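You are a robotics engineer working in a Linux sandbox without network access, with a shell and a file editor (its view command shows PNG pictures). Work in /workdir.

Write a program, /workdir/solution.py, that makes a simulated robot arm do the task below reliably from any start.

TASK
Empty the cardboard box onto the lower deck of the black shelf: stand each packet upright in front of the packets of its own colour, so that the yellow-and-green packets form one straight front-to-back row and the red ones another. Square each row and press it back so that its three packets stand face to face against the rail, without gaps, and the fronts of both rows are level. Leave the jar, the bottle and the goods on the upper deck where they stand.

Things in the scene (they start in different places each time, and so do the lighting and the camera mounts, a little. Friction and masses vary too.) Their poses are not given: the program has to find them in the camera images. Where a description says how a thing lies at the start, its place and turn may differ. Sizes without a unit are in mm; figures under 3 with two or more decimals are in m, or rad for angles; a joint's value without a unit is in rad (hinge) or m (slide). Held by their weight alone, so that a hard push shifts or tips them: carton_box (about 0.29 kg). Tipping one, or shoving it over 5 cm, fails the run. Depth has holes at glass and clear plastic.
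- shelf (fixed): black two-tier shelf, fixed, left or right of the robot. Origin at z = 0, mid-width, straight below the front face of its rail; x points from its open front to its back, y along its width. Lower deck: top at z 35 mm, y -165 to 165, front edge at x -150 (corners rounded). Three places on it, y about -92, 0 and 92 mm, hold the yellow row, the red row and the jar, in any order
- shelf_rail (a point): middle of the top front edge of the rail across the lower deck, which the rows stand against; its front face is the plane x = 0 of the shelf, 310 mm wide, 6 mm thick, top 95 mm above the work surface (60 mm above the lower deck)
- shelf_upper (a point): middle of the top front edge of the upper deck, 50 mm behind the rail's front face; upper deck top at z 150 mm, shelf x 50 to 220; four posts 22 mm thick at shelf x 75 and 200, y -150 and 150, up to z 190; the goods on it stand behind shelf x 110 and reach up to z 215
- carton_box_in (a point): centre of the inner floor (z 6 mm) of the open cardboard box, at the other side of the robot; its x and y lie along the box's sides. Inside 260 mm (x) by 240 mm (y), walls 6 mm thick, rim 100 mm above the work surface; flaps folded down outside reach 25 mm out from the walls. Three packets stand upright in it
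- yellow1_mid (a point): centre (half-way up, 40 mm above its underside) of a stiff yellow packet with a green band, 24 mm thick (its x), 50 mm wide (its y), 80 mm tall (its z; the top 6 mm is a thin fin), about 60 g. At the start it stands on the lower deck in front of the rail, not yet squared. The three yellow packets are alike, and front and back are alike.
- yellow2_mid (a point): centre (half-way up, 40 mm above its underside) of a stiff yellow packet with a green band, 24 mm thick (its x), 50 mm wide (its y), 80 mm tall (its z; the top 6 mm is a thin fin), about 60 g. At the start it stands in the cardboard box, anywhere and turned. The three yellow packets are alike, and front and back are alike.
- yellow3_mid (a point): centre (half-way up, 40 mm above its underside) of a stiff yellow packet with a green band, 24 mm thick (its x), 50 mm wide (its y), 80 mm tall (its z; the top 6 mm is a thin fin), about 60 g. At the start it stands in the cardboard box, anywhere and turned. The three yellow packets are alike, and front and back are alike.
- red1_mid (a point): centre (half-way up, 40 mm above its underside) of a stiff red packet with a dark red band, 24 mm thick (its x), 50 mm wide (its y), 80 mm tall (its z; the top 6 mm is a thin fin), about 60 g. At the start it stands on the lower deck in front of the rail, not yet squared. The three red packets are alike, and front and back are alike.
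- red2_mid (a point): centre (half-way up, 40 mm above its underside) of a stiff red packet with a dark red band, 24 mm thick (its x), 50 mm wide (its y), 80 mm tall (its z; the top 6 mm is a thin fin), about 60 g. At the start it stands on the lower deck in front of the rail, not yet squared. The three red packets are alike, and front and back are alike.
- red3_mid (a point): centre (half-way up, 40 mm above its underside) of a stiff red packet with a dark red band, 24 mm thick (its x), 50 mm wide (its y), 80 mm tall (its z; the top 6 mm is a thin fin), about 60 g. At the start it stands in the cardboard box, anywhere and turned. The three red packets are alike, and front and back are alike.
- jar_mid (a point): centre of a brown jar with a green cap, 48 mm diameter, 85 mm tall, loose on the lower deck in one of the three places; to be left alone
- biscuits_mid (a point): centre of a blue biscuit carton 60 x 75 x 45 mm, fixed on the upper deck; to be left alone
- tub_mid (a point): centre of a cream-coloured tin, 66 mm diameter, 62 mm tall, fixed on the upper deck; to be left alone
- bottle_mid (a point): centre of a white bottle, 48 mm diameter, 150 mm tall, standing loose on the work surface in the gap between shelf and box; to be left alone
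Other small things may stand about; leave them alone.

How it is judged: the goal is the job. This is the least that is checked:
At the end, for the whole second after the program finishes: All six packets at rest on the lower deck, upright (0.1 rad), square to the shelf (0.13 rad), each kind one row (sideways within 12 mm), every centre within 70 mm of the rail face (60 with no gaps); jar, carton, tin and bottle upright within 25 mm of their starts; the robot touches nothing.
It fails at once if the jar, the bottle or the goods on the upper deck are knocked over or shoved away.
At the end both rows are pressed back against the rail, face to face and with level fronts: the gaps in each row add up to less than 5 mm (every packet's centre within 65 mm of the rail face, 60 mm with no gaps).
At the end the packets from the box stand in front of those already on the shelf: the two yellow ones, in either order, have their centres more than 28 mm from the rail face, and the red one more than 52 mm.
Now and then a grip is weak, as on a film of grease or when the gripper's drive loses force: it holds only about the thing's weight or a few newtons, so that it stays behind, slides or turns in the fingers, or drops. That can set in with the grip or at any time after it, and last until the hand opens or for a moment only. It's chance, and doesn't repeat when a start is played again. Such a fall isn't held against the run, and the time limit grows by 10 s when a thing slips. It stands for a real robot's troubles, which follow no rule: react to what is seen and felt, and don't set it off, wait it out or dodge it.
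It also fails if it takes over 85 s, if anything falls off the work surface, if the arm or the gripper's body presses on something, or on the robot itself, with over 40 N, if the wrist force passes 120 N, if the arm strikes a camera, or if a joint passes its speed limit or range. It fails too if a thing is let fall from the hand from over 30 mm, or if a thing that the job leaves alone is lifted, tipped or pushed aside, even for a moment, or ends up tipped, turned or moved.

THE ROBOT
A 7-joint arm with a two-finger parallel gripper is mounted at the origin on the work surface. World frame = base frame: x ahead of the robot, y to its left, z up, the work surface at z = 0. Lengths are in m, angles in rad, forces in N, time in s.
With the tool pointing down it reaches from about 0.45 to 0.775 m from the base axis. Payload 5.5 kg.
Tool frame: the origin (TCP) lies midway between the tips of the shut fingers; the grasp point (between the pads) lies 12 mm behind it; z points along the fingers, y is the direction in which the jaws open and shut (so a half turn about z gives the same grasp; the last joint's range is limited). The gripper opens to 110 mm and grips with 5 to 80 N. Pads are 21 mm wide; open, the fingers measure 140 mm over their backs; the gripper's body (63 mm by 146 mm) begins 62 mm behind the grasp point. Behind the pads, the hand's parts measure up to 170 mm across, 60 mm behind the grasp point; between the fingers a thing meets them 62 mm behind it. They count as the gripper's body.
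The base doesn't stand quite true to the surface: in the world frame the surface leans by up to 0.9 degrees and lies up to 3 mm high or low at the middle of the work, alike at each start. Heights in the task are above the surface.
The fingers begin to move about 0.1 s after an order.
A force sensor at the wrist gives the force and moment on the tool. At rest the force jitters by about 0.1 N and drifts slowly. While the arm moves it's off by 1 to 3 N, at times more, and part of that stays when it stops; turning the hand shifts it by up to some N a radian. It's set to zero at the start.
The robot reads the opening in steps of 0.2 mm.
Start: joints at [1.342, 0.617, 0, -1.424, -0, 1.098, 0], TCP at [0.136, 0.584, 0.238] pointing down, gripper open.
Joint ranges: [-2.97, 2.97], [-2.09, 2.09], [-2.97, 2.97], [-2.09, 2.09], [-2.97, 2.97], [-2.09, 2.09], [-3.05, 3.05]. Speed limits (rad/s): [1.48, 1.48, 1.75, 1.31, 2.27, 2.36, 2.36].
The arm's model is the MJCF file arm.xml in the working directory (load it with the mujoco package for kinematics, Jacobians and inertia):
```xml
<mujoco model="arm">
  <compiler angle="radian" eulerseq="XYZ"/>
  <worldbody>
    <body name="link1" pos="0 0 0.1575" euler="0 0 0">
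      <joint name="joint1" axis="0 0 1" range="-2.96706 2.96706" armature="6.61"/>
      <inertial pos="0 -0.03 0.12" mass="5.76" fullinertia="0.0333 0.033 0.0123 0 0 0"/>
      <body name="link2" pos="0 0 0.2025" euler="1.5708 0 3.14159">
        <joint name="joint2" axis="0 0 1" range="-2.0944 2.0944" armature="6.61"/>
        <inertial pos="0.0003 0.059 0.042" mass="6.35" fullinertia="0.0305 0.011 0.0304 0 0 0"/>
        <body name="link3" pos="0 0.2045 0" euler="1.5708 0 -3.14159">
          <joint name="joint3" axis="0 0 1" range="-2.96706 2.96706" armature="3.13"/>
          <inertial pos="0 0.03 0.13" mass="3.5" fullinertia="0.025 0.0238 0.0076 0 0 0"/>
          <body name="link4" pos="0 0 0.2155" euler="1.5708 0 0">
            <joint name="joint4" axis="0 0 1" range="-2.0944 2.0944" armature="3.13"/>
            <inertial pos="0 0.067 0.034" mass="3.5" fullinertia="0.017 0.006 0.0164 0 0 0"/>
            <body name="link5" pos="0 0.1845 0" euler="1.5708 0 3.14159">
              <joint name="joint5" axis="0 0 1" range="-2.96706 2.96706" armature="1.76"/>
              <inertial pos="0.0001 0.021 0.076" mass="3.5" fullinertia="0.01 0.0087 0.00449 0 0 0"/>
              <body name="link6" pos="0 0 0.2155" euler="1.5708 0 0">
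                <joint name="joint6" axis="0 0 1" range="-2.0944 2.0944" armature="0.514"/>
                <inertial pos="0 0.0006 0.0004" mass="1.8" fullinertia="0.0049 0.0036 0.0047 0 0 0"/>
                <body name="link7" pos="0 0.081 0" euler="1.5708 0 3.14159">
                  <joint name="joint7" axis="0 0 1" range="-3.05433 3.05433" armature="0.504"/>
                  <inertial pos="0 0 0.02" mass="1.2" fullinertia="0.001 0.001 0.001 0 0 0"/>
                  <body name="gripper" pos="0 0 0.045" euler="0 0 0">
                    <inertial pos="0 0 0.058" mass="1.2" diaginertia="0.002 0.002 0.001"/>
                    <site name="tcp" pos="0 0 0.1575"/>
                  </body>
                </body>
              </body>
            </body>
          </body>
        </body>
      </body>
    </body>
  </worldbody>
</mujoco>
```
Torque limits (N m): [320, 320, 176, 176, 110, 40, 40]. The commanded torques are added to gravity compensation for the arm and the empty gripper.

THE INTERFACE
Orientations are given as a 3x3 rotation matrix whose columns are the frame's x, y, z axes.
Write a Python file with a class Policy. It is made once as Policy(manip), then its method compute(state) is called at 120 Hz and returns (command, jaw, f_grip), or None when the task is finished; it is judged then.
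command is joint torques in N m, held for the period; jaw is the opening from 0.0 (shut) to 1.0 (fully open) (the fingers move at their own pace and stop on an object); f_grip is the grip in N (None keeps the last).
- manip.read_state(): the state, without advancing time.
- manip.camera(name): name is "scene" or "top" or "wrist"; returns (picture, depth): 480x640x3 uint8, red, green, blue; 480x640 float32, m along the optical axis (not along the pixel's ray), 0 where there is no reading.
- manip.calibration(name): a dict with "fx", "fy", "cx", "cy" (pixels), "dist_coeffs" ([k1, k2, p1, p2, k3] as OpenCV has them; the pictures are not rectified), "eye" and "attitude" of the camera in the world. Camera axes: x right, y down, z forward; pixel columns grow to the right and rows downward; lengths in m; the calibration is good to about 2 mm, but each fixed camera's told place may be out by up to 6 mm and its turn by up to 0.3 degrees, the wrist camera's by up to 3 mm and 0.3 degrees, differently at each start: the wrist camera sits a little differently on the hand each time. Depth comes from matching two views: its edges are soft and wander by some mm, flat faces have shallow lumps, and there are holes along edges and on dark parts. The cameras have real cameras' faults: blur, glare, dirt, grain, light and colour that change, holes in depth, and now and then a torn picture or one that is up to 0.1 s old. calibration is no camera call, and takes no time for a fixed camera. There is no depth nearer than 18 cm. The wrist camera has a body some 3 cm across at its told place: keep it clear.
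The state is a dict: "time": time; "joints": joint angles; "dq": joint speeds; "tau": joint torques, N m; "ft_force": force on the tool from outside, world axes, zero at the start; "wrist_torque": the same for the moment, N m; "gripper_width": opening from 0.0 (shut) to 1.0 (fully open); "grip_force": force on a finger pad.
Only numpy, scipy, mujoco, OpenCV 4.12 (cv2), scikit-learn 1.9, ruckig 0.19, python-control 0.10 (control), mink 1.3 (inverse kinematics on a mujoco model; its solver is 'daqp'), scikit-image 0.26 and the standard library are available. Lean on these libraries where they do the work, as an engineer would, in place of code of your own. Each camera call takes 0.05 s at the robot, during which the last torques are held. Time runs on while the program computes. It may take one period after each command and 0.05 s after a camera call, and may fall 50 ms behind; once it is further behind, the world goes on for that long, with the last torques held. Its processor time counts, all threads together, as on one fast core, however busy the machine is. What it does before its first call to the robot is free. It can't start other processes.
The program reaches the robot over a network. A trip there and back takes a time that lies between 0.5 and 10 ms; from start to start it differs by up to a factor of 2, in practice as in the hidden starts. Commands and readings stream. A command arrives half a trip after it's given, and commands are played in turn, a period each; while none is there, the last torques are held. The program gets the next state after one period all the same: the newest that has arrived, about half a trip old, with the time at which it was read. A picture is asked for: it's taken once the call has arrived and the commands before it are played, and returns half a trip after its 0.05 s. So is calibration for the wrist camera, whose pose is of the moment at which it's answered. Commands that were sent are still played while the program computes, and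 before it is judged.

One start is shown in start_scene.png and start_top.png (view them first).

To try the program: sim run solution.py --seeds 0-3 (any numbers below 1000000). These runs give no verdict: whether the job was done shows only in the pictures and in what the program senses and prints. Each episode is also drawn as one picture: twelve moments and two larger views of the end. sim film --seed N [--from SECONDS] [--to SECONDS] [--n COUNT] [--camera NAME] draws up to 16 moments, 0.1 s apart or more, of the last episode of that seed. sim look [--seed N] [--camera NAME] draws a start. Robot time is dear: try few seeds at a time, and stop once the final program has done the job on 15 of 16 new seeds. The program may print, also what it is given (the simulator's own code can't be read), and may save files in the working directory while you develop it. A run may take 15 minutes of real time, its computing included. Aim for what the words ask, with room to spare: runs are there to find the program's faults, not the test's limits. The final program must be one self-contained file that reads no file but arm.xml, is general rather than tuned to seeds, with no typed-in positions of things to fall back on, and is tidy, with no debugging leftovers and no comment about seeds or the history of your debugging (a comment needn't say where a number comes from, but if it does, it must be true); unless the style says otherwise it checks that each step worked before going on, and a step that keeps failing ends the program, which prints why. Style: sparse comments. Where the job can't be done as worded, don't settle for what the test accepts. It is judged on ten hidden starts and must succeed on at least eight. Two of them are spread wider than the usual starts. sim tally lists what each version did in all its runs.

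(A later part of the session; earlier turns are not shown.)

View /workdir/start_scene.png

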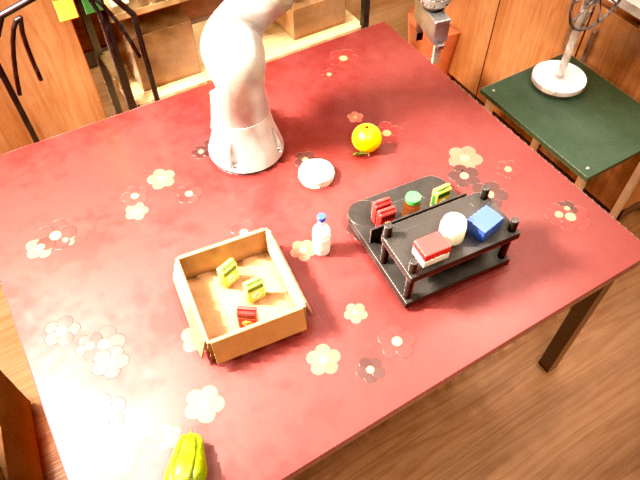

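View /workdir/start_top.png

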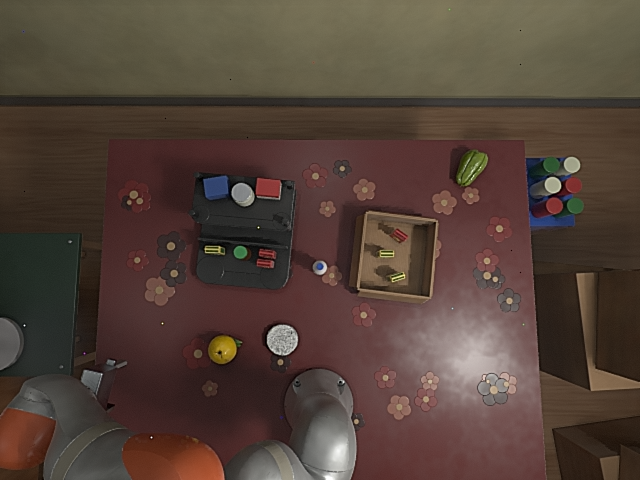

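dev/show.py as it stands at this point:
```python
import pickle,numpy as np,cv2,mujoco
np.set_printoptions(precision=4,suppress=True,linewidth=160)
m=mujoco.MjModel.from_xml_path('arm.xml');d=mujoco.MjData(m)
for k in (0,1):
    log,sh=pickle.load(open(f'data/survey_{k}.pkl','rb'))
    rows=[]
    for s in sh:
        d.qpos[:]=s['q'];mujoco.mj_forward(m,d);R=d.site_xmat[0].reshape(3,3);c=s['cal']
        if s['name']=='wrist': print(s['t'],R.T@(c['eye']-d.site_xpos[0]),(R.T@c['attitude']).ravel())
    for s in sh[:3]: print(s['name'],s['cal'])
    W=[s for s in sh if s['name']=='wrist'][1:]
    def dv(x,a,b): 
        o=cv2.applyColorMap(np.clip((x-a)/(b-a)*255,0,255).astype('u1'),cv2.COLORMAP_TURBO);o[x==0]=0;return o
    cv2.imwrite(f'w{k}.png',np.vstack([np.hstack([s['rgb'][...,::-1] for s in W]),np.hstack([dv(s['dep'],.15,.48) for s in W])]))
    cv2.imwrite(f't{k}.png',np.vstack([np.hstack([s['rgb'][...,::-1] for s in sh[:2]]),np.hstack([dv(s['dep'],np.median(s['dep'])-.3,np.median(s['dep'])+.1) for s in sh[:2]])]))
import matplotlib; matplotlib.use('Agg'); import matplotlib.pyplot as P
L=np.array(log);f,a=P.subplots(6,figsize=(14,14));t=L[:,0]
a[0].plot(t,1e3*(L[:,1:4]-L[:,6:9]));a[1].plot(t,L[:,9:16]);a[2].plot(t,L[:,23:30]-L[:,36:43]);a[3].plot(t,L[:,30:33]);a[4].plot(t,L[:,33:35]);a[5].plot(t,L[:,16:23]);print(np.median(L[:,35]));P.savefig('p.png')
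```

```bash
cd /workdir; cat > solution.py <<'EOF'
"""Empty the cardboard box onto the shelf's lower deck, one pressed row per colour.

The top camera finds shelf and box; the wrist camera's depth measures the rail and the packets.
Packets are gripped across their width, so that they can be pressed face to face while held.
Every step is a generator that yields once per control period.
"""
from dataclasses import dataclass

import cv2
import mink
import mujoco
import numpy as np
from ruckig import InputParameter, Ruckig, Synchronization, Trajectory
from scipy import ndimage, optimize
from scipy.spatial import cKDTree
from scipy.spatial.transform import Rotation

DT = 1 / 120
UP = np.array([0.0, 0.0, 1.0])

THICK, WIDE, TALL, SHOULDER, FIN = 0.024, 0.050, 0.080, 0.074, 0.008
SIZE = np.array([THICK, WIDE, TALL])
DECK, RAIL_TOP, RAIL_THICK, UPPER_DECK = 0.035, 0.095, 0.006, 0.150
BOX_FLOOR, BOX_RIM, BOX_HALF = 0.006, 0.100, np.array([0.130, 0.120])
COLOURS = ("yellow", "red")

STROKE, PAD_BACK, PAD_HALF, FINGER = 0.110, 0.012, 0.0105, 0.015
GRIP = 25.0
GRIP_HEIGHT = 0.034  # TCP above the underside of an upright packet
MAX_TILT = 0.88
REACH = (0.42, 0.785)


class Failure(Exception):
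    """The job cannot go on."""


class Setback(Exception):
    """A step did not work; look again and retry."""


# ---------------------------------------------------------------- geometry

def wrap(angle, period=2 * np.pi):
    return (angle + period / 2) % period - period / 2


def turn(angle):
    c, s = np.cos(angle), np.sin(angle)
    return np.array([[c, -s], [s, c]])


def azimuth(p):
    return np.arctan2(p[1], p[0])


def tool_attitude(yaw, tilt=0.0):
    """Tool down with the camera towards `yaw`; a positive tilt leans the hand that way."""
    return Rotation.from_euler("ZY", [yaw, np.pi + tilt]).as_matrix()


def box_distance(points, half):
    """Signed distance from a centred box or rectangle."""
    d = np.abs(points) - half
    return np.linalg.norm(np.maximum(d, 0), axis=-1) + np.minimum(d.max(axis=-1), 0)


def packet_distance(local):
    body = box_distance(local + UP * (TALL - SHOULDER) / 2, np.array([THICK, WIDE, SHOULDER]) / 2)
    return np.minimum(body, box_distance(local, np.array([FIN, WIDE, TALL]) / 2))


@dataclass
class Frame:
    origin: np.ndarray
    yaw: float

    def local(self, points):
        return (np.asarray(points)[..., :2] - self.origin) @ turn(self.yaw)

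    def world(self, points):
        return np.asarray(points) @ turn(self.yaw).T + self.origin


@dataclass
class Packet:
    colour: str
    centre: np.ndarray
    axes: np.ndarray  # columns: thickness, width, towards the fin

    @property
    def upright(self):
        return self.axes[2, 2] > 0.98

    @property
    def yaw(self):
        return azimuth(self.axes[:, 0])

    @property
    def bottom(self):
        return self.centre[2] - np.abs(self.axes[2]) @ SIZE / 2

    def distance(self, points):
        return packet_distance((points - self.centre) @ self.axes)


@dataclass
class Grasp:
    packet: Packet
    axis: int  # the packet's axis along which the jaws shut
    tcp: np.ndarray
    yaw: float
    tilt: float
    opening: float

    def held(self, yaw, tilt):
        """The packet, placed relative to the TCP, once the tool has turned to yaw and tilt."""
        change = tool_attitude(yaw, tilt) @ tool_attitude(self.yaw, self.tilt).T
        return Packet(self.packet.colour, change @ (self.packet.centre - self.tcp),
                      change @ self.packet.axes)


# -------------------------------------------------------------- perception

def pixel_rays(cal):
    matrix = np.array([[cal["fx"], 0, cal["cx"]], [0, cal["fy"], cal["cy"]], [0, 0, 1]])
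    pixels = np.mgrid[:480, :640][::-1].reshape(2, -1).T.astype(np.float32)
    flat = cv2.undistortPoints(pixels[:, None], matrix, np.asarray(cal["dist_coeffs"], float))
    return np.dstack([flat.reshape(480, 640, 2), np.ones((480, 640), np.float32)])


class View:
    """One picture as world points, with heights above the work surface (NaN without depth)."""

    def __init__(self, rgb, depth, cal, rays, surface=None):
        self.rgb = rgb
        self.depth = depth
        in_camera = rays * np.where(depth > 0, depth, np.nan)[..., None]
        self.xyz = cv2.transform(in_camera, np.c_[cal["attitude"], cal["eye"]])
        self.surface = fit_surface(self.xyz) if surface is None else surface.copy()
        self.height = self.xyz[..., 2] - self.floor(self.xyz)

    def floor(self, p):
        a, b, c = map(float, self.surface)
        return a * p[..., 0] + b * p[..., 1] + c

    def level(self, ground):
        """Shift the surface so that the flat things in view lie at their known heights."""
        error = self.height[::6, ::6] - ground(self.xyz[::6, ::6])
        error = error[np.abs(error) < 0.018]
        if error.size < 300:
            raise Setback("the wrist camera sees no known surface")
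        self.surface[2] += np.median(error)
        self.height -= np.median(error)

    def between(self, low, high):
        return (self.height > low) & (self.height < high)


def fit_surface(xyz):
    points = xyz[::4, ::4].reshape(-1, 3)
    points = points[np.abs(points[:, 2]) < 0.03]
    if len(points) < 1000:
        raise Setback("the top camera does not see the work surface")
    design = np.c_[points[:, :2], np.ones(len(points))]
    plane = np.array([0, 0, np.median(points[:, 2])])
    for band in (0.015, 0.008, 0.004):
        near = np.abs(design @ plane - points[:, 2]) < band
        plane = np.linalg.lstsq(design[near], points[near, 2], rcond=None)[0]
    return plane


def height_map(points, heights, corner, cell, shape):
    """Highest reading per cell, x along columns; -1 where there is none."""
    col, row = np.round((points[:, :2] - corner) / cell).astype(int).T
    inside = (row >= 0) & (row < shape[0]) & (col >= 0) & (col < shape[1])
    grid = np.full(shape, -1, np.float32)
    np.maximum.at(grid, (row[inside], col[inside]), heights[inside].astype(np.float32))
    return grid


def turned_maps(grid, yaws):
    """Yield a square map as seen from each yaw about its middle."""
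    middle = (len(grid) - 1) / 2
    for yaw in yaws:
        matrix = cv2.getRotationMatrix2D((middle, middle), np.degrees(yaw), 1)
        yield yaw, cv2.warpAffine(grid, matrix, grid.shape[:2])


def shelf_heights(p):
    deck = box_distance(p - [0.035, 0], np.array([0.185, 0.165])) < 0
    return deck * np.where(p[..., 0] > 0.05, UPPER_DECK, DECK)


def box_heights(p):
    outside = box_distance(p, BOX_HALF)
    return np.interp(outside, [-0.008, 0, 0.012, 0.028], [BOX_FLOOR, BOX_RIM, BOX_RIM, 0])


def find_furniture(view):
    """Coarse frames of shelf and box, by matching their height profiles."""
    cell, count, centre = 0.007, 201, np.array([0.65, 0.0])
    seen = view.between(-0.02, 0.26) & (view.xyz[..., 0] > 0.28)
    grid = height_map(view.xyz[seen], view.height[seen], centre - cell * (count // 2), cell,
                      (count, count))
    gap, nearest = ndimage.distance_transform_edt(grid < -0.5, return_indices=True)
    grid = np.clip(grid[tuple(nearest)] * (gap < 8), 0, UPPER_DECK).astype(np.float32)
    frames = []
    for name, profile, half, yaws in (
            ("shelf", shelf_heights, (35, 27), np.arange(-0.9, 0.9, 0.04)),
            ("box", box_heights, (23, 22), np.arange(-np.pi / 2, np.pi / 2, 0.05))):
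        cells = np.dstack(np.meshgrid(*(np.arange(-n, n + 1) for n in half)))
        template = profile(cells * cell).astype(np.float32)
        matches = []
        for yaw, turned in turned_maps(grid, yaws):
            _, score, _, at = cv2.minMaxLoc(cv2.matchTemplate(turned, template, cv2.TM_CCORR)
                                            - 0.5 * cv2.matchTemplate(turned ** 2, np.ones_like(template), cv2.TM_CCORR))
            matches.append((2 * score / np.sum(template ** 2), yaw, at))
        score, yaw, at = max(matches)
        if score < 0.35:
            raise Setback(f"the top camera does not find the {name}")
        frames.append(Frame(Frame(centre, yaw).world((np.add(at, half) - count // 2) * cell), yaw))
    return frames


def refine_shelf(view, shelf):
    points = shelf.local(view.xyz[view.between(RAIL_TOP - 0.004, RAIL_TOP + 0.004)])
    points = points[box_distance(points, np.array([0.03, 0.16])) < 0]
    if len(points) < 200:
        raise Setback("the rail is not seen")
    x, y = points.T
    votes = []
    for slope in np.arange(-0.1, 0.1, 0.01):
        counts, edges = np.histogram(x - slope * y, 40, (-0.04, 0.04))
        counts = np.convolve(counts, np.ones(3), "same")
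        votes.append((counts.max(), slope, edges[counts.argmax()] + 0.001))
    line = max(votes)[1:]
    for _ in range(3):
        near = np.abs(x - np.polyval(line, y)) < 0.006
        line = np.polyfit(y[near], x[near], 1)
    if np.std(y[near]) < 0.04:
        raise Setback("too little of the rail is seen")
    return Frame(shelf.world([line[1] - RAIL_THICK / 2, 0]), shelf.yaw - np.arctan(line[0]))


def refine_box(view, box):
    """Fit the inner walls."""
    points = view.xyz[view.between(0.04, 0.07)][::8]
    points = points[np.abs(box_distance(box.local(points), BOX_HALF)) < 0.02]
    if len(points) < 100:
        raise Setback("the walls of the box are not seen")
    fits = []
    for yaw in (box.yaw, box.yaw + np.pi / 2):
        fits.append(optimize.least_squares(
            lambda v: box_distance(Frame(v[:2], v[2]).local(points), BOX_HALF),
            [*box.origin, yaw], loss="cauchy", f_scale=0.003, x_scale=[1, 1, 8], max_nfev=15))
    best = min(fits, key=lambda fit: fit.cost).x
    return Frame(best[:2], best[2])


def colour_of(pixels):
    red, green, _ = pixels.astype(float).T
    return "red" if np.median((red - green) / (red + green + 1)) > 0.12 else "yellow"


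def best_top(grid):
    """Best match of a packet's top, with its fin, in a square millimetre map of heights."""
    top = (grid > SHOULDER - 0.006).astype(np.float32)
    ridge = top * np.clip((grid - SHOULDER) / (TALL - SHOULDER), -0.5, 1.2)
    matches = []
    for yaw, turned in turned_maps(np.dstack([top, ridge]), np.arange(0, np.pi, np.pi / 72)):
        inside = cv2.blur(turned, (23, 49))
        ends = (cv2.blur(turned[..., 0], (23, 57)) * 57 - inside[..., 0] * 49) / 8
        fin = (cv2.blur(turned[..., 1], (7, 49)) - inside[..., 1]) * 23 / 16
        _, score, _, (col, row) = cv2.minMaxLoc(inside[..., 0] + 0.6 * fin - 0.3 * ends)
        matches.append((score, yaw, col, row, inside[row, col, 0], fin[row, col]))
    _, yaw, col, row, cover, fin = max(matches)
    if cover < 0.72 or fin < 0.2:
        return None
    return Frame(turn(yaw) @ (np.array([col, row]) - len(grid) // 2) / 1000, yaw)


def find_standing(view, base):
    """Upright packets on a support at height `base`."""
    band = view.between(base + SHOULDER - 0.006, base + TALL + 0.004)
    points, heights, pixels = view.xyz[band], view.height[band] - base, view.rgb[band]
    if len(points) < 300:
        return []
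    corner = points[:, :2].min(axis=0) - 0.1
    shape = (np.ptp(points[:, 1::-1], axis=0) * 1000).astype(int) + 202
    grid = height_map(points, heights, corner, 0.001, shape)
    grid = np.where(grid > 0, grid, cv2.morphologyEx(grid, cv2.MORPH_CLOSE, np.ones((4, 4)), anchor=(2, 2)))
    solid = cv2.morphologyEx(np.uint8(grid > 0), cv2.MORPH_OPEN, np.ones((7, 7)))
    _, labels, stats, _ = cv2.connectedComponentsWithStats(solid)
    packets = []
    for label, (left, top, width, height, area) in enumerate(stats):
        if label == 0 or area < 600 or max(width, height) > 160:
            continue
        half, col, row = int(np.hypot(width, height) / 2) + 8, left + width // 2, top + height // 2
        half = min(half, 99)
        window = np.s_[row - half:row + half + 1, col - half:col + half + 1]
        patch = grid[window] * cv2.dilate(np.uint8(labels[window] == label), np.ones((7, 7)))
        cells = (np.dstack(np.meshgrid(*[np.arange(-half, half + 1)] * 2))) / 1000
        while np.count_nonzero(patch > 0) > 700 and (match := best_top(patch)):
            patch[box_distance(match.local(cells), SIZE[:2] / 2 - 0.001) < 0] = 0
            pose = Frame(corner + np.array([col, row]) / 1000 + match.origin, match.yaw)
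            own = box_distance(pose.local(points), SIZE[:2] / 2 - 0.002) < 0
            if np.percentile(heights[own], 30) < SHOULDER + 0.005:
                centre = np.r_[pose.origin, view.floor(pose.origin) + base + TALL / 2]
                axes = Rotation.from_euler("z", pose.yaw).as_matrix()
                packets.append(Packet(colour_of(pixels[own]), centre, axes))
    return packets


def fit_packet(points, centre, axes):
    def pose(v):
        return centre + v[:3], Rotation.from_rotvec(v[3:]).as_matrix() @ axes

    def misfit(v):
        c, r = pose(v)
        return np.r_[packet_distance((points - c) @ r), 0.01 * v[3:]]

    fit = optimize.least_squares(misfit, np.zeros(6), loss="soft_l1", f_scale=0.002,
                                 x_scale=[1, 1, 1, 30, 30, 30], max_nfev=10)
    return (np.sqrt(2 * fit.cost / len(points)), *pose(fit.x))


def find_fallen(view, ground, standing):
    """Packets that lie or lean, from flat raised patches of the size of a packet's face."""
    xyz, height, rgb = view.xyz[::2, ::2], view.height[::2, ::2], view.rgb[::2, ::2]
    filled = cv2.medianBlur(np.nan_to_num(xyz), 3)
    normal = np.cross(cv2.Sobel(filled, -1, 0, 1), cv2.Sobel(filled, -1, 1, 0))
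    raised = (height - ground(xyz) > 0.009) & (height < 0.135)
    for packet in standing:
        raised[raised] = box_distance(Frame(packet.centre[:2], packet.yaw).local(xyz[raised]),
                                      SIZE[:2] / 2) > 0.004
    facing_up = np.abs(normal[..., 2]) > 0.6 * np.linalg.norm(normal, axis=-1)
    labels, _ = ndimage.label(ndimage.binary_opening(raised & facing_up, iterations=2))
    cloud = xyz[raised]
    packets = []
    for label in np.flatnonzero(np.bincount(labels.ravel())[1:] > 120) + 1:
        patch = labels == label
        points = xyz[patch].astype(float)
        red, green, blue = np.median(rgb[patch], axis=0)
        if blue > 0.85 * max(red, green) or any(p.distance(points.mean(0)) < 0.008 for p in packets):
            continue
        face = np.ones(len(points), bool)
        for band in (0.006, 0.004, 0.003):
            middle = points[face].mean(axis=0)
            basis = np.linalg.svd(points[face] - middle, full_matrices=False)[2]
            face = np.abs((points - middle) @ basis[2]) < band
        outward = basis[2] * np.sign(basis[2, 2])
        at, sides, angle = cv2.minAreaRect(np.float32((points[face] - middle) @ basis[:2].T))
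        angle = np.radians(angle + 90 * (sides[1] > sides[0]))
        along = np.array([np.cos(angle), np.sin(angle)]) @ basis[:2]
        middle = middle + np.array(at) @ basis[:2]
        if not (0.035 < max(sides) < 0.095 and 0.012 < min(sides) < 0.062):
            continue
        near = cloud[cKDTree(points).query(cloud, distance_upper_bound=0.012)[0] < 1]
        near = near[::max(1, len(near) // 500)]
        guesses = []
        for end in (along, -along):
            across = np.cross(end, outward)
            if min(sides) > 0.033:
                guesses.append((middle - outward * THICK / 2 + end * 0.003, [outward, across, end]))
            else:
                guesses.append((middle - outward * WIDE / 2 + end * 0.002, [-across, outward, end]))
        if max(sides) < 0.058 and min(sides) < 0.033:
            guesses = [(middle - outward * 0.036, [np.cross(along, outward), along, outward])]
        error, centre, axes = min((fit_packet(near, c, np.array(a).T) for c, a in guesses),
                                  key=lambda fit: fit[0])
        if error < 0.0022:
            packets.append(Packet(colour_of(rgb[patch]), centre, axes))
    return packets


# ---------------------------------------------------------- grasp planning

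def clearance(obstacles, tcp, yaw, opening):
    """Least sideways room for the upright hand on its way down to `tcp`."""
    flat = Frame(tcp[:2], yaw).local(obstacles)
    above = obstacles[:, 2] - tcp[2]
    side = (opening + FINGER) / 2
    parts = (((0, side), (PAD_HALF, FINGER / 2), -0.003),
             ((0, -side), (PAD_HALF, FINGER / 2), -0.003),
             ((0, 0), (0.032, max(0.073, opening / 2 + 0.03)), 0.068),
             ((0.075, -0.016), (0.02, 0.02), 0.112),
             ((0, 0), (0.07, 0.07), 0.15))
    return min(box_distance(flat[above > underside] - centre, np.array(half)).min(initial=1.0)
               for centre, half, underside in parts)


def plan_grasp(packet, obstacles, next_yaw):
    """The best top-down grasp with room around it, or None."""
    near = obstacles[np.linalg.norm(obstacles[:, :2] - packet.centre[:2], axis=1) < 0.13]
    near = near[packet.distance(near) > 0.006]
    top = 2 * packet.centre[2] - packet.bottom
    options = []
    for axis, penalty in ((1, 0.0), (0, 0.02), (2, 0.03)):
        jaw = packet.axes[:, axis]
        if abs(jaw[2]) > 0.45:
            continue
        yaw = next_yaw + wrap(azimuth(jaw) - np.pi / 2 - next_yaw, np.pi)
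        forward = np.array([np.cos(yaw), np.sin(yaw), 0])
        spare = max(np.abs(forward @ packet.axes) @ SIZE / 2 - 0.015, 0)
        lowest = max(packet.bottom + 0.008, top - (TALL - GRIP_HEIGHT))
        for flip in (0, -np.pi * np.sign(yaw - azimuth(packet.centre))):
            for shift in np.unique([0, -spare / 2, spare / 2, -spare, spare]):
                for rise in np.unique([0, min(0.007, top - 0.01 - lowest), min(0.02, top - 0.01 - lowest)]):
                    for play in (0.018, 0.008):
                        cost = penalty + 0.002 * bool(flip) + 0.1 * abs(shift) + 0.15 * rise
                        tcp = np.r_[(packet.centre + shift * forward)[:2], lowest + rise]
                        width = SIZE[axis] + abs(jaw[2]) * (top - packet.bottom) / 2
                        options.append((cost + 0.001 * (play < 0.01),
                                        Grasp(packet, axis, tcp, yaw + flip, 0.0, width + play)))
    best, best_score = None, -np.inf
    for cost, grasp in sorted(options, key=lambda option: option[0]):
        if 0.008 - cost <= best_score:
            break
        if abs(grasp.yaw - azimuth(grasp.tcp)) > 2.9 or not REACH[0] < np.hypot(*grasp.tcp[:2]) < REACH[1]:
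            continue
        room = clearance(near, grasp.tcp, grasp.yaw, grasp.opening)
        if room > 0.002 and min(room, 0.008) - cost > best_score:
            best, best_score = grasp, min(room, 0.008) - cost
    return best


def find_clearing(view, near):
    """A spot of open table where the hand has room to tilt either way."""
    keep = view.between(-0.012, 0.26)[::2, ::2]
    points, heights = view.xyz[::2, ::2][keep][:, :2], view.height[::2, ::2][keep]
    table = cKDTree(points[heights < 0.012])
    things = [(points[heights > low], np.array(half)) for low, half in
              ((0.02, (0.10, 0.11)), (0.05, (0.10, 0.19)), (0.11, (0.11, 0.29)))]
    ring = 0.08 * np.array([turn(a)[:, 0] for a in np.arange(8) * np.pi / 4])
    spots = [Frame(turn(a) @ [r, 0], a) for a in np.arange(-1.7, 1.7, 0.08) for r in (0.5, 0.56, 0.62)]
    for spot in sorted(spots, key=lambda s: np.linalg.norm(s.origin - near[:2])):
        if (table.query(spot.origin + ring)[0].max() < 0.015
                and all(np.count_nonzero(box_distance(spot.local(p), half) < 0.01) < 3 for p, half in things)):
            return spot.origin
    raise Failure("there is no clear spot on the table to set a packet upright")


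# ------------------------------------------------------------------ motion

class Arm:
    """Tool moves in (radius, azimuth, z, yaw - azimuth, tilt), tracked by computed torque."""

    SPEED = np.array([0.45, 1.05, 0.45, 1.8, 1.2])
    ACCEL = np.array([1.8, 3.0, 2.0, 7.0, 4.0])
    JERK = 9 * ACCEL
    JOINT_SPEED = np.array([1.48, 1.48, 1.75, 1.31, 2.27, 2.36, 2.36])
    BANDWIDTH, LAG = 22.0, 2 * DT

    def __init__(self):
        self.model = mujoco.MjModel.from_xml_path("arm.xml")
        self.model.opt.gravity[:] = 0
        self.data = mujoco.MjData(self.model)
        self.ik = mink.Configuration(self.model)
        self.tool_task = mink.FrameTask("tcp", "site", 1.0, 0.5)
        self.elbow_task = mink.PostureTask(self.model, cost=3e-3 * np.eye(7)[2])
        self.elbow_task.set_target(np.zeros(7))
        caps = {f"joint{i + 1}": 0.88 * v for i, v in enumerate(self.JOINT_SPEED)}
        self.limits = [mink.ConfigurationLimit(self.model, min_distance_from_limits=0.02),
                       mink.VelocityLimit(self.model, caps)]
        self.planner = Ruckig(5)
        self.segments = []
        self.clock, self.rate, self.braking, self.coasting = 0.0, 1.0, False, False
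        self.velocity, self.integral = np.zeros(7), np.zeros(7)
        self.force = np.zeros(3)
        self.jaw, self.grip = 1.0, GRIP

    def start(self, state):
        self.ik.update(np.array(state["joints"]))
        tool = self.ik.get_transform_frame_to_world("tcp", "site")
        yaw = azimuth(tool.rotation().as_matrix()[:, 1]) - np.pi / 2
        self.goal = self.polar(tool.translation(), yaw, 0.0)
        self.reference = self.goal.copy()
        self.sense(state)

    @staticmethod
    def polar(tcp, yaw, tilt):
        return np.array([np.hypot(*tcp[:2]), azimuth(tcp), tcp[2], wrap(yaw - azimuth(tcp)), tilt])

    @staticmethod
    def cartesian(p):
        return np.array([p[0] * np.cos(p[1]), p[0] * np.sin(p[1]), p[2]])

    @property
    def tcp(self):
        return self.cartesian(self.goal)

    @property
    def yaw(self):
        return self.goal[1] + self.goal[3]

    @property
    def opening(self):
        return self.state["gripper_width"] * STROKE

    def sense(self, state):
        self.state = state
        self.force += 0.5 * (state["ft_force"] - self.force)

    def torque(self):
        self.clock += self.rate * DT
        self.segments = [(t, s) for t, s in self.segments if self.clock < t + s.duration]
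        self.reference = self.goal + sum(np.array(s.at_time(self.clock - t)[0]) for t, s in self.segments)
        p = self.reference
        self.tool_task.set_target(mink.SE3.from_rotation_and_translation(
            mink.SO3.from_matrix(tool_attitude(p[1] + p[3], p[4])), self.cartesian(p)))
        velocity = mink.solve_ik(self.ik, [self.tool_task, self.elbow_task], DT, "daqp", 1e-6,
                                 limits=self.limits)
        self.ik.integrate_inplace(velocity, DT)
        accel = np.clip((velocity - self.velocity) / DT, -15, 15)
        self.velocity = velocity
        if not self.braking:  # slow the clock before a joint nears its speed limit
            share = np.max(np.abs(velocity) / self.JOINT_SPEED)
            self.rate = np.clip(self.rate + min(0.3 * self.rate * (0.76 - share), 0.02), 0.1, 1.0)

        self.data.qpos[:], self.data.qvel[:] = self.state["joints"], velocity
        mujoco.mj_forward(self.model, self.data)
        error = self.ik.q - velocity * self.LAG - self.state["joints"]
        self.integral = np.clip(self.integral + 3 * DT * error, -0.002, 0.002)
        w = self.BANDWIDTH
        wanted = (accel + w * w * (error + self.integral)
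                  + 1.6 * w * (velocity - 0.75 * self.LAG * accel - self.state["dq"]))
        if self.coasting:  # this torque is held during a picture, so leave out the feedback
            wanted = np.zeros(7)
        torque = np.zeros(7)
        mujoco.mj_mulM(self.model, self.data, torque, wanted)
        return torque + self.data.qfrc_bias

    def wait(self, seconds):
        for _ in range(round(seconds / DT)):
            yield

    def move(self, tcp, yaw=None, tilt=None, speed=None, blend=0.0, until=None):
        """Move the TCP; the next move may start `blend` s early. True if `until` stopped it."""
        target = self.polar(tcp, self.yaw if yaw is None else yaw, self.goal[4] if tilt is None else tilt)
        request = InputParameter(5)
        request.current_position, request.target_position = self.goal - target, np.zeros(5)
        scale = 1.0 if speed is None else speed / self.SPEED[0]
        request.max_velocity = self.SPEED * [scale, scale * 0.8, scale, 1, 1]
        request.max_acceleration = self.ACCEL * min(1.0, 3 * scale)
        request.max_jerk = self.JERK
        request.synchronization = Synchronization.Phase
        segment = Trajectory(5)
        self.planner.calculate(request, segment)
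        self.segments.append((self.clock, segment))
        self.goal = target
        while self.segments and max(t + s.duration for t, s in self.segments) - self.clock > blend:
            if until and until():
                yield from self.brake()
                return True
            yield
        return False

    def brake(self):
        self.braking = True
        step = self.rate * min(1.0, 10 * DT / (np.abs(self.velocity).max() + 1e-6))
        while self.rate > 0:
            self.rate = max(self.rate - step, 0.0)
            yield
        self.goal, self.segments = self.reference.copy(), []
        self.rate, self.braking = 1.0, False

    def move_z(self, z, **options):
        return (yield from self.move(np.r_[self.tcp[:2], z], **options))

    def feels(self, direction, threshold):
        """A test for resistance against `direction`, beyond the present reading."""
        zero = self.force.copy()
        return lambda: (zero - self.force) @ direction > threshold

    def open_to(self, opening):
        self.jaw = min(opening / STROKE, 1.0)

    def release(self, opening):
        self.open_to(opening)
        yield from self.settle_fingers()

    def shut(self, grip=GRIP):
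        self.jaw, self.grip = 0.0, grip
        yield from self.settle_fingers()

    def settle_fingers(self):
        yield from self.wait(0.15)
        for _ in range(25):
            before = self.opening
            yield from self.wait(0.06)
            if abs(self.opening - before) < 0.0005:
                return


# -------------------------------------------------------------------- task

class Policy:
    def __init__(self, manip):
        self.manip = manip
        self.arm = Arm()
        self.rays = {}
        self.camera_shift = np.zeros(2)
        self.lanes = {}
        self.lost_at = []
        self.clearing = None
        self.steps = None

    def compute(self, state):
        if self.steps is None:
            self.arm.start(state)
            self.steps = self.job()
        self.arm.sense(state)
        try:
            next(self.steps)
        except StopIteration:
            return None
        except Failure as failure:
            self.say(f"stopped: {failure}")
            return None
        return self.arm.torque(), self.arm.jaw, self.arm.grip

    def say(self, text):
        print(f"{self.arm.state['time']:5.1f} s  {text}")

    def retry(self, step, *args, tries=3):
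        for _ in range(tries):
            try:
                return (yield from step(*args))
            except Setback as setback:
                reason = str(setback)
                self.say(reason)
        raise Failure(f"after {tries} tries, {reason}")

    def job(self):
        yield from self.retry(self.survey)
        yield from self.retry(self.calibrate_wrist)
        for _ in range(12):
            if not self.strays and all(len(row) >= 3 for row in self.rows.values()):
                untidy = [colour for colour in COLOURS if not self.is_tidy(colour)]
                if not untidy:
                    self.say("done: both rows are straight and pressed against the rail")
                    return
                yield from self.retry(self.square_row, untidy[0])
            else:
                yield from self.retry(self.shelve_one, tries=5)
            yield from self.retry(self.inspect_shelf)
        raise Failure("the rows still are not right after repeated corrections")

    # Looking

    def picture(self, name, surface=None):
        yield from self.arm.wait(0.14)
        self.arm.coasting = True
        yield
        self.arm.coasting = False
        rgb, depth = self.manip.camera(name)
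        cal = dict(self.manip.calibration(name))
        if name not in self.rays:
            self.rays[name] = pixel_rays(cal)
        if name == "wrist":
            cal["eye"] = cal["eye"] + np.r_[turn(self.arm.yaw) @ self.camera_shift, 0]
        return View(rgb, depth, cal, self.rays[name], surface)

    def ground(self, points):
        on_deck = box_distance(self.shelf.local(points) - [0.035, 0], np.array([0.185, 0.165])) < 0
        in_box = box_distance(self.box.local(points), BOX_HALF) < 0
        return DECK * on_deck + BOX_FLOOR * in_box

    def look_at(self, spot, yaw, height):
        """Wrist picture of `spot`, centred in the part of the image that the fingers leave free."""
        tcp = spot - turn(yaw) @ [0.069 - 0.11 * height, -0.016]
        tcp *= np.clip(np.hypot(*tcp), REACH[0], 0.73) / np.hypot(*tcp)
        yield from self.travel(np.r_[tcp, height], yaw)
        view = yield from self.picture("wrist", self.overview.surface)
        view.level(self.ground)
        return view

    def survey(self):
        self.overview = view = yield from self.picture("top")
        self.shelf, self.box = find_furniture(view)
        raised = view.between(0.02, 0.26) & (np.hypot(view.xyz[..., 0], view.xyz[..., 1]) > 0.2)
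        raised &= np.linalg.norm(view.xyz[..., :2] - self.arm.tcp[:2], axis=-1) > 0.15
        self.scenery = view.xyz[raised]
        self.scenery_tree = cKDTree(self.scenery[:, :2])

    def calibrate_wrist(self):
        """See the shelved packets with the hand turned two ways, which shows the camera's offset."""
        self.camera_shift = np.zeros(2)
        yaws = self.shelf.yaw + np.pi / 2, self.shelf.yaw
        view = yield from self.look_at(self.shelf.world([-0.035, 0]), yaws[0], 0.28)
        first = find_standing(view, DECK)
        self.lanes = {}
        yield from self.inspect_shelf()
        second = sum(self.rows.values(), [])
        moved = [(a.centre - b.centre)[:2] for a in first for b in second
                 if np.linalg.norm(a.centre - b.centre) < 0.012]
        if not moved or len(second) < 3:
            raise Setback("the packets on the shelf are not all found")
        self.camera_shift = np.linalg.solve(turn(yaws[1]) - turn(yaws[0]), np.mean(moved, axis=0))
        shift = turn(yaws[1]) @ self.camera_shift
        self.shelf.origin = self.shelf.origin + shift
        for packet in second:
            packet.centre[:2] += shift

    def inspect_shelf(self):
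        self.shelf_view = view = yield from self.look_at(self.shelf.world([-0.055, 0]), self.shelf.yaw, 0.25)
        self.shelf = refine_shelf(view, self.shelf)
        self.deck_z = view.floor(self.shelf.world([-0.04, 0])) + DECK
        standing = [p for p in find_standing(view, DECK) if self.ground(p.centre) == DECK]
        standing.sort(key=lambda p: -self.shelf.local(p.centre)[0])
        self.rows = {colour: [] for colour in COLOURS}
        self.strays = [p for p in find_fallen(view, self.ground, standing) if self.ground(p.centre) == DECK]
        for colour in COLOURS:
            own = [p for p in standing if p.colour == colour]
            if colour not in self.lanes:
                if not own:
                    raise Setback(f"no {colour} packet is found on the shelf")
                self.lanes[colour] = np.mean([self.shelf.local(p.centre)[1] for p in own])
            for packet in own:
                x, y, skew = self.on_shelf(packet)
                in_row = x < 0 and abs(y - self.lanes[colour]) < 0.018 and abs(skew) < 0.6
                (self.rows[colour] if in_row else self.strays).append(packet)

    def on_shelf(self, packet):
        return (*self.shelf.local(packet.centre), wrap(packet.yaw - self.shelf.yaw, np.pi))

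    def row_front(self, colour):
        poses = [self.on_shelf(p) for p in self.rows[colour]]
        return min((x - (THICK * np.cos(a) + WIDE * abs(np.sin(a))) / 2 for x, _, a in poses), default=0.0)

    def is_tidy(self, colour):
        x, y, skew = np.array([self.on_shelf(p) for p in self.rows[colour]]).T
        return x.min() > -2.5 * THICK - 0.0025 and np.ptp(y) < 0.004 and np.abs(skew).max() < 0.07

    def obstacles(self, view):
        keep = (view.height[::3, ::3] - self.ground(view.xyz[::3, ::3]) > 0.012) & (view.depth[::3, ::3] > 0)
        points = view.xyz[::3, ::3][keep]
        # Lone points are smeared depth edges.
        points = points[cKDTree(points).query(points, k=[5])[0][:, 0] < 0.005]
        t = np.linspace(-1, 1, 60)
        walls = self.box.world(BOX_HALF * np.array([p for s in (-1, 1) for u in t for p in ((s, u), (u, s))]))
        rim = np.c_[walls, view.floor(walls) + BOX_RIM]
        return np.vstack([points, rim, self.scenery[self.scenery[:, 2] > 0.135]])

    def loose_packets(self, view):
        """Packets in view that are in the box or have come to lie on the table."""
        standing = find_standing(view, BOX_FLOOR / 2)
        for packet in standing:
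            packet.centre[2] += self.ground(packet.centre) - BOX_FLOOR / 2
        packets = standing + find_fallen(view, self.ground, standing + sum(self.rows.values(), []))

        def is_loose(packet):
            ground = self.ground(packet.centre)
            was_empty = len(self.scenery_tree.query_ball_point(packet.centre[:2], 0.012)) < 25
            return ground == BOX_FLOOR or (ground == 0 and was_empty)

        return [p for p in packets if is_loose(p)]

    def choose(self, packets, view):
        obstacles = self.obstacles(view)
        grasps = [g for p in packets if (g := plan_grasp(p, obstacles, self.shelf.yaw))]
        return min(grasps, default=None, key=lambda g: (
            not g.packet.upright, g.axis != 1, np.linalg.norm(g.tcp[:2] - self.shelf.origin)))

    def find_packet(self):
        """A grasp on a packet that is out of place: on the deck, where one was lost, or in the box."""
        if self.strays:
            yield from self.inspect_shelf()
            if grasp := self.choose(self.strays, self.shelf_view):
                return grasp
        blocked = bool(self.strays)
        for spot in self.lost_at[::-1] + [None]:
            if spot is None:
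                yaw = self.shelf.yaw + wrap(self.box.yaw - self.shelf.yaw, np.pi / 2)
                view = yield from self.look_at(self.box.origin, yaw, 0.32)
                self.box = refine_box(view, self.box)
            else:
                view = yield from self.look_at(spot, azimuth(spot), 0.32)
            packets = self.loose_packets(view)
            if grasp := self.choose(packets, view):
                return grasp
            blocked |= bool(packets)
            if spot is not None and not packets:
                self.lost_at = [s for s in self.lost_at if s is not spot]
        if blocked:
            raise Setback("there is no room to grip any of the remaining packets")
        self.lost_at = yield from self.search_table()
        raise Setback("a packet is missing")

    def search_table(self):
        """Spots where the top camera now sees something that was not there at the start."""
        side = np.sign(self.box.origin[1])
        yield from self.travel(np.r_[turn(1.2 * side) @ [0.55, 0], 0.3], 1.2 * side)
        view = yield from self.picture("top", self.overview.surface)
        new = view.between(0.012, 0.125) & (view.height - self.overview.height > 0.012)
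        labels, count = ndimage.label(ndimage.binary_opening(new, iterations=2))
        spots = [view.xyz[labels == i + 1].mean(axis=0)[:2].astype(float) for i in range(count)]
        return [s for s in spots if REACH[0] < np.hypot(*s) < REACH[1] and self.ground(s) != DECK]

    # Moving and handling

    def travel(self, tcp, yaw, tilt=0.0, hang=0.0, until=None, blend=0.0):
        """Rise, then cross to above `tcp`, clear of the scenery with `hang` m below the TCP."""
        arm = self.arm
        ends = arm.goal, arm.polar(tcp, yaw, tilt)
        path = [arm.cartesian(p)[:2] for p in np.linspace(*ends, 20)]
        below = np.concatenate(self.scenery_tree.query_ball_point(path, 0.065)).astype(int)
        height = max(self.scenery[below, 2].max(initial=0.03) + 0.035 + hang, 0.1)
        if arm.tcp[2] < height - 0.005 and (yield from arm.move_z(height, blend=0.18, until=until)):
            return True
        return (yield from arm.move(np.r_[tcp[:2], max(height, tcp[2])], yaw, tilt, until=until, blend=blend))

    def descend(self, z):
        arm = self.arm
        if (yield from arm.move_z(z, speed=0.24, until=arm.feels(-UP, 14))):
            yield from arm.move_z(arm.tcp[2] + 0.05)
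            raise Setback("the fingers met something on the way down")

    def pick(self, grasp):
        arm = self.arm
        arm.open_to(grasp.opening)
        yield from self.travel(grasp.tcp, grasp.yaw, grasp.tilt, blend=0.12)
        yield from self.descend(grasp.tcp[2])
        yield from arm.shut()
        if abs(arm.opening - SIZE[grasp.axis]) > 0.007:
            yield from arm.release(grasp.opening)
            raise Setback("the grip missed the packet")

    def carry(self, grasp, tcp, yaw, tilt=0.0):
        arm = self.arm
        hang = max(grasp.tcp[2] - grasp.packet.bottom, -grasp.held(yaw, tilt).bottom)
        track = []

        def dropped():
            track.append(arm.cartesian(arm.reference)[:2])
            return arm.opening < SIZE[grasp.axis] - 0.009

        if (yield from self.travel(tcp, yaw, tilt, hang, dropped)) or dropped():
            self.lost_at.append(track[-1])
            arm.open_to(grasp.opening)
            raise Setback("the packet slipped out of the fingers")

    def shelve_one(self):
        """Bring one packet into its row, by way of the clearing if it needs another grip."""
        for _ in range(5):
            grasp = yield from self.find_packet()
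            if grasp.packet.upright and grasp.axis == 1:
                return (yield from self.shelve(grasp))
            yield from self.set_out(grasp)
        raise Setback("a packet cannot be set upright")

    def shelve(self, grasp):
        arm, colour = self.arm, grasp.packet.colour
        self.strays = [p for p in self.strays if p is not grasp.packet]
        yield from self.pick(grasp)
        lane = self.lanes[colour]
        above = self.shelf.world([self.row_front(colour) - THICK / 2 - 0.009, lane])
        z = self.deck_z + grasp.tcp[2] - grasp.packet.bottom + 0.001
        yield from self.carry(grasp, np.r_[above, z], self.shelf.yaw)
        yield from self.picture("wrist", self.overview.surface)
        yield from arm.move_z(z, speed=0.22, until=arm.feels(-UP, 10))
        yield from self.press(-THICK * (len(self.rows[colour]) + 0.5), lane)
        yield from arm.release(WIDE + 0.016)
        self.lost_at = [s for s in self.lost_at if np.linalg.norm(s - grasp.tcp[:2]) > 0.2]
        self.say(f"placed a {colour} packet")

    def press(self, x, lane):
        """Push along the lane until the row bears on the rail, which is expected with the TCP at x."""
        arm = self.arm
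        yield from arm.wait(0.06)
        z, resists = arm.tcp[2], arm.feels(np.r_[turn(self.shelf.yaw)[:, 0], 0], 6)
        if (yield from arm.move(np.r_[self.shelf.world([x - 0.004, lane]), z], speed=0.06, until=resists,
                                blend=0.08)):
            return True
        return (yield from arm.move(np.r_[self.shelf.world([x + 0.004, lane]), z], speed=0.015, until=resists))

    def square_row(self, colour):
        """Pinch the row across each joint to line it up, then press it back with the fingers."""
        arm = self.arm
        x, y, _ = np.array([self.on_shelf(p) for p in self.rows[colour]]).T
        lane, z = np.median(y), self.deck_z + GRIP_HEIGHT
        opening = WIDE + 2 * np.abs(y - lane).max() + 0.014
        stops = [np.r_[self.shelf.world([joint, lane]), z] for joint in (x[1:] + x[:-1]) / 2]
        front = np.r_[self.shelf.world([self.row_front(colour) - PAD_HALF - 0.008, lane]), z]
        pinch = np.ptp(y) > 0.003
        arm.open_to(opening if pinch else 0.016)
        yield from self.travel(stops[0] if pinch else front, self.shelf.yaw, blend=0.12)
        yield from self.descend(z)
        if pinch:
            for stop in stops:
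                yield from arm.move(stop)
                yield from arm.shut(10.0)
                yield from arm.release(opening)
            yield from arm.move(front)
            yield from arm.release(0.016)
        yield from self.press(-3 * THICK - PAD_HALF, lane)
        yield from arm.move(arm.tcp - np.r_[turn(self.shelf.yaw) @ [0.008, 0], 0], blend=0.05)
        self.say(f"squared the {colour} row")

    def set_out(self, grasp):
        """Put a packet down in the clearing: upright if the hand can tilt that far, else ready for it."""
        arm, packet = self.arm, grasp.packet
        if self.clearing is None:
            self.clearing = find_clearing(self.overview, packet.centre)
        self.strays = [p for p in self.strays if p is not packet]
        spot, radial = self.clearing, azimuth(self.clearing)
        if (not packet.upright and grasp.axis != 2 and np.linalg.norm(packet.centre[:2] - spot) < 0.04
                and abs(wrap(grasp.yaw - radial - np.pi / 2, np.pi)) < 0.5):
            forward = np.r_[turn(grasp.yaw)[:, 0], 0]
            tilt = np.pi / 4 * np.sign(packet.axes[:, 2] @ forward)
            tcp = packet.centre + PAD_BACK * tool_attitude(grasp.yaw, tilt)[:, 2]
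            tcp[2] = max(tcp[2], packet.bottom + 0.012)
            grasp = Grasp(packet, grasp.axis, tcp, grasp.yaw, tilt, SIZE[grasp.axis] + 0.02)
        yield from self.pick(grasp)

        fin = packet.axes[:, 2]
        lean = np.arctan2(fin[:2] @ turn(grasp.yaw)[:, 0], fin[2])
        tilt = grasp.tilt - lean
        if grasp.axis == 2:
            yaw, tilt = radial, 0.0
        elif packet.upright:
            yaw, tilt = radial + np.pi / 2 * np.sign(grasp.yaw - azimuth(grasp.tcp) + 1e-9), 0.0
        else:
            yaw = radial + np.pi / 2 * np.sign(grasp.yaw - azimuth(grasp.tcp) + 1e-9)
            if abs(tilt) > MAX_TILT:
                tilt = np.clip(tilt + np.pi / 2 * np.sign(lean), -MAX_TILT, MAX_TILT)
        held = grasp.held(yaw, tilt)
        tcp = np.r_[spot - held.centre[:2], self.overview.floor(spot) - held.bottom]
        yield from self.carry(grasp, tcp, yaw, tilt)
        if not (yield from arm.move_z(tcp[2] + 0.012, speed=0.22, until=arm.feels(-UP, 10))):
            yield from arm.wait(0.06)
            yield from arm.move_z(max(tcp[2] - 0.01, self.overview.floor(spot)), speed=0.035,
                                  until=arm.feels(-UP, 3.5))
        yield from arm.release(SIZE[grasp.axis] + 0.025)
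        yield from arm.move_z(0.13, blend=0.18)
        self.lost_at = [s for s in self.lost_at if np.linalg.norm(s - grasp.tcp[:2]) > 0.2] + [spot]
        self.say(f"set a {packet.colour} packet down in the clearing")
EOF
cat > dev/tail.py <<'EOF'


import pickle, os, time, traceback
_Base = Policy
DROP = __DROP__
class _Spy:
    def __init__(s, m, o): s.m, s.o = m, o
    def camera(s, n):
        r = s.m.camera(n); s.o.shots.append(dict(name=n, rgb=r[0], dep=r[1], t=s.o.arm.state['time'], tcp=s.o.arm.tcp, yaw=s.o.arm.yaw)); return r
    def calibration(s, n):
        c = s.m.calibration(n); s.o.shots[-1]['cal'] = c; return c
class Policy(_Base):
    def __init__(s, m):
        s.shots, s.log, s.ncarry = [], [], 0
        super().__init__(_Spy(m, s))
    def inspect_shelf(s):
        yield from super().inspect_shelf()
        s.say('   ' + ' | '.join(c[0] + ' ' + ' '.join('(%.1f %.1f %.2f)' % (1e3*x, 1e3*(y-s.lanes[c]), a) for x, y, a in map(s.on_shelf, r)) for c, r in s.rows.items()) + (' strays %d' % len(s.strays) if s.strays else ''))
    def pick(s, g):
        if not g.packet.upright or g.axis != 1 or g.opening < .06: s.say('   pick %s ax%d %s up %s open %.3f tilt %.2f' % (g.packet.colour, g.axis, g.tcp.round(3), g.packet.axes[:,2].round(2), g.opening, g.tilt))
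        yield from super().pick(g)
    def carry(s, g, *a, **k):
        s.ncarry += 1; t0 = s.arm.state['time']
        it = super().carry(g, *a, **k)
        while True:
            try: next(it)
            except StopIteration as e: return e.value
            if s.ncarry in DROP and s.arm.state['time'] - t0 > DROP[s.ncarry]:
                s.arm.jaw = (SIZE[g.axis]+.01)/STROKE if s.arm.state['time'] - t0 < DROP[s.ncarry] + .2 else 0.
            yield
    def compute(s, st):
        try: r = super().compute(st)
        except Exception: traceback.print_exc(file=__import__('sys').stdout); r = None
        a = s.arm
        s.log.append(np.r_[st['time'], a.cartesian(a.reference), a.data.site_xpos[0], st['ft_force'], a.opening, st['grip_force'], a.jaw, a.rate, st['wrist_torque']])
        if r is None or (st['time'] > 84 and not hasattr(s, 'saved')):
            s.saved = 1
            name = 'data/r_%d_%d.pkl' % (1e3*s.shelf.origin[0], 1e3*s.box.origin[1]) if hasattr(s, 'box') else 'data/r.pkl'
            print(name, 'shift', (s.camera_shift*1e3).round(1))
            pickle.dump((np.array(s.log), s.shots), open(name, 'wb'))
        return r
EOF
cat > dev/go.sh <<'EOF'
#!/bin/bash
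cd /workdir; D=${2:-"{}"}; (cat solution.py; sed "s/__DROP__/$D/" dev/tail.py) > dev/logged.py; sim run dev/logged.py --seeds $1
EOF
chmod +x dev/go.sh
cat > dev/off.py <<'EOF'
import sys; sys.path.insert(0,'.')
from solution import *
import pickle,time
np.set_printoptions(precision=4,suppress=True,linewidth=160)
for k in (0,1):
    log,sh=pickle.load(open(f'data/survey_{k}.pkl','rb'))
    mk=lambda s,surf=None: View(s['rgb'],s['dep'],s['cal'],pixel_rays(s['cal']),surf)
    P=Policy(None);P.rows={}
    t=time.time();P.overview=ov=mk(sh[0]);P.shelf,P.box=find_furniture(ov);print(P.shelf,P.box,time.time()-t)
    t=time.time();print(find_clearing(ov,P.box.origin),time.time()-t)
    P.scenery=ov.xyz[ov.between(.02,.26)];P.scenery_tree=cKDTree(P.scenery[:,:2])
    for i,s in enumerate([s for s in sh if s['name']=='wrist'][1:]):
        t=time.time();v=mk(s,ov.surface);v.level(P.ground);t1=time.time()
        if (i<2)==(k==1):
            P.shelf=refine_shelf(v,P.shelf);print(P.shelf);st=find_standing(v,DECK);t2=time.time()
            for p in st: print(p.colour,np.array(P.on_shelf(p)))
            print('fallen',find_fallen(v,P.ground,st),t1-t,t2-t1,time.time()-t2)
        else:
            P.box=refine_box(v,P.box);print(P.box);ps=P.loose_packets(v);t2=time.time()
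            for p in ps: print(p.colour,p.centre,p.yaw,p.upright)
            g=P.choose(ps,v);print(g.axis,g.tcp,g.opening,t1-t,t2-t1,time.time()-t2)
EOF
OMP_NUM_THREADS=1 python dev/off.py
```

```text
Frame(origin=array([ 0.6388, -0.1712]), yaw=np.float64(0.1400000000000009)) Frame(origin=array([0.602 , 0.2139]), yaw=np.float64(-0.07079632679489523)) 0.12417984008789062
[ 0.3108 -0.3917] 0.03028130531311035
Frame(origin=array([0.6031, 0.2048]), yaw=np.float64(-0.045050488148466954))
red [0.6061 0.162  0.0435] 2.0943951023931953 True
yellow [0.5339 0.2497 0.0439] 0.39269908169872414 True
yellow [0.6686 0.2568 0.0432] 2.138028333693054 True
1 [0.6061 0.162  0.0375] 0.068 0.03722047805786133 0.08037590980529785 0.020731210708618164
Frame(origin=array([0.6035, 0.2047]), yaw=np.float64(-0.046230952658293335))
red [0.6062 0.1609 0.0438] 2.050761871093337 True
yellow [0.5338 0.2494 0.0442] 0.4363323129985824 True
yellow [0.6671 0.2553 0.0434] 2.138028333693054 True
1 [0.6062 0.1609 0.0378] 0.068 0.03212881088256836 0.08055663108825684 0.02662372589111328
Frame(origin=array([ 0.6269, -0.1729]), yaw=np.float64(0.12460030198449003))
yellow [-0.0327 -0.0911 -0.0373]
red [-0.0606 -0.0001  0.0063]
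red [-0.0238 -0.0036 -0.081 ]
fallen [Packet(colour='yellow', centre=array([ 0.5863, -0.0739,  0.108 ]), axes=array([[ 0.0008, -0.86  , -0.5103],
       [-0.009 ,  0.5103, -0.86  ],
       [ 1.    ,  0.0053, -0.0073]]))] 0.029416561126708984 0.047388315200805664 0.042221784591674805
Frame(origin=array([ 0.6269, -0.1729]), yaw=np.float64(0.12521700260494784))
yellow [-0.0335 -0.0917 -0.038 ]
red [-0.0603 -0.0007  0.0057]
red [-0.0243 -0.0032 -0.0816]
fallen [] 0.029400348663330078 0.03750944137573242 0.02173161506652832
Frame(origin=array([0.6062, 0.2647]), yaw=np.float64(-0.09999999999999931)) Frame(origin=array([ 0.5743, -0.2413]), yaw=np.float64(-0.22079632679489536)) 0.12055802345275879
[ 0.3031 -0.5409] 0.01665663719177246
Frame(origin=array([0.5928, 0.266 ]), yaw=np.float64(-0.0762650240953342))
red [-0.0307 -0.0955  0.0763]
red [-0.0648 -0.0951  0.1199]
yellow [-0.0303 -0.0084  0.1635]
fallen [] 0.03156542778015137 0.03599953651428223 0.02175617218017578
Frame(origin=array([0.5928, 0.266 ]), yaw=np.float64(-0.07583240612001041))
red [-0.03   -0.0961  0.1195]
yellow [-0.0295 -0.0089  0.1631]
fallen [] 0.02953648567199707 0.03604459762573242 0.024298667907714844
Frame(origin=array([ 0.568 , -0.2448]), yaw=np.float64(-0.20275978599155864))
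yellow [ 0.6332 -0.2776  0.0468] 1.1344640137963142 True
yellow [ 0.4896 -0.2557  0.0475] 0.30543261909900765 True
red [ 0.5873 -0.1948  0.0467] 1.3089969389957472 True
1 [ 0.5873 -0.1948  0.0407] 0.068 0.028031587600708008 0.07588744163513184 0.018848657608032227
Frame(origin=array([ 0.5681, -0.2452]), yaw=np.float64(-0.20470418775111537))
yellow [ 0.6341 -0.2781  0.0469] 1.1344640137963142 True
red [ 0.5885 -0.1952  0.0468] 1.3089969389957472 True
1 [ 0.5885 -0.1952  0.0408] 0.068 0.028549909591674805 0.06418919563293457 0.021184444427490234
```

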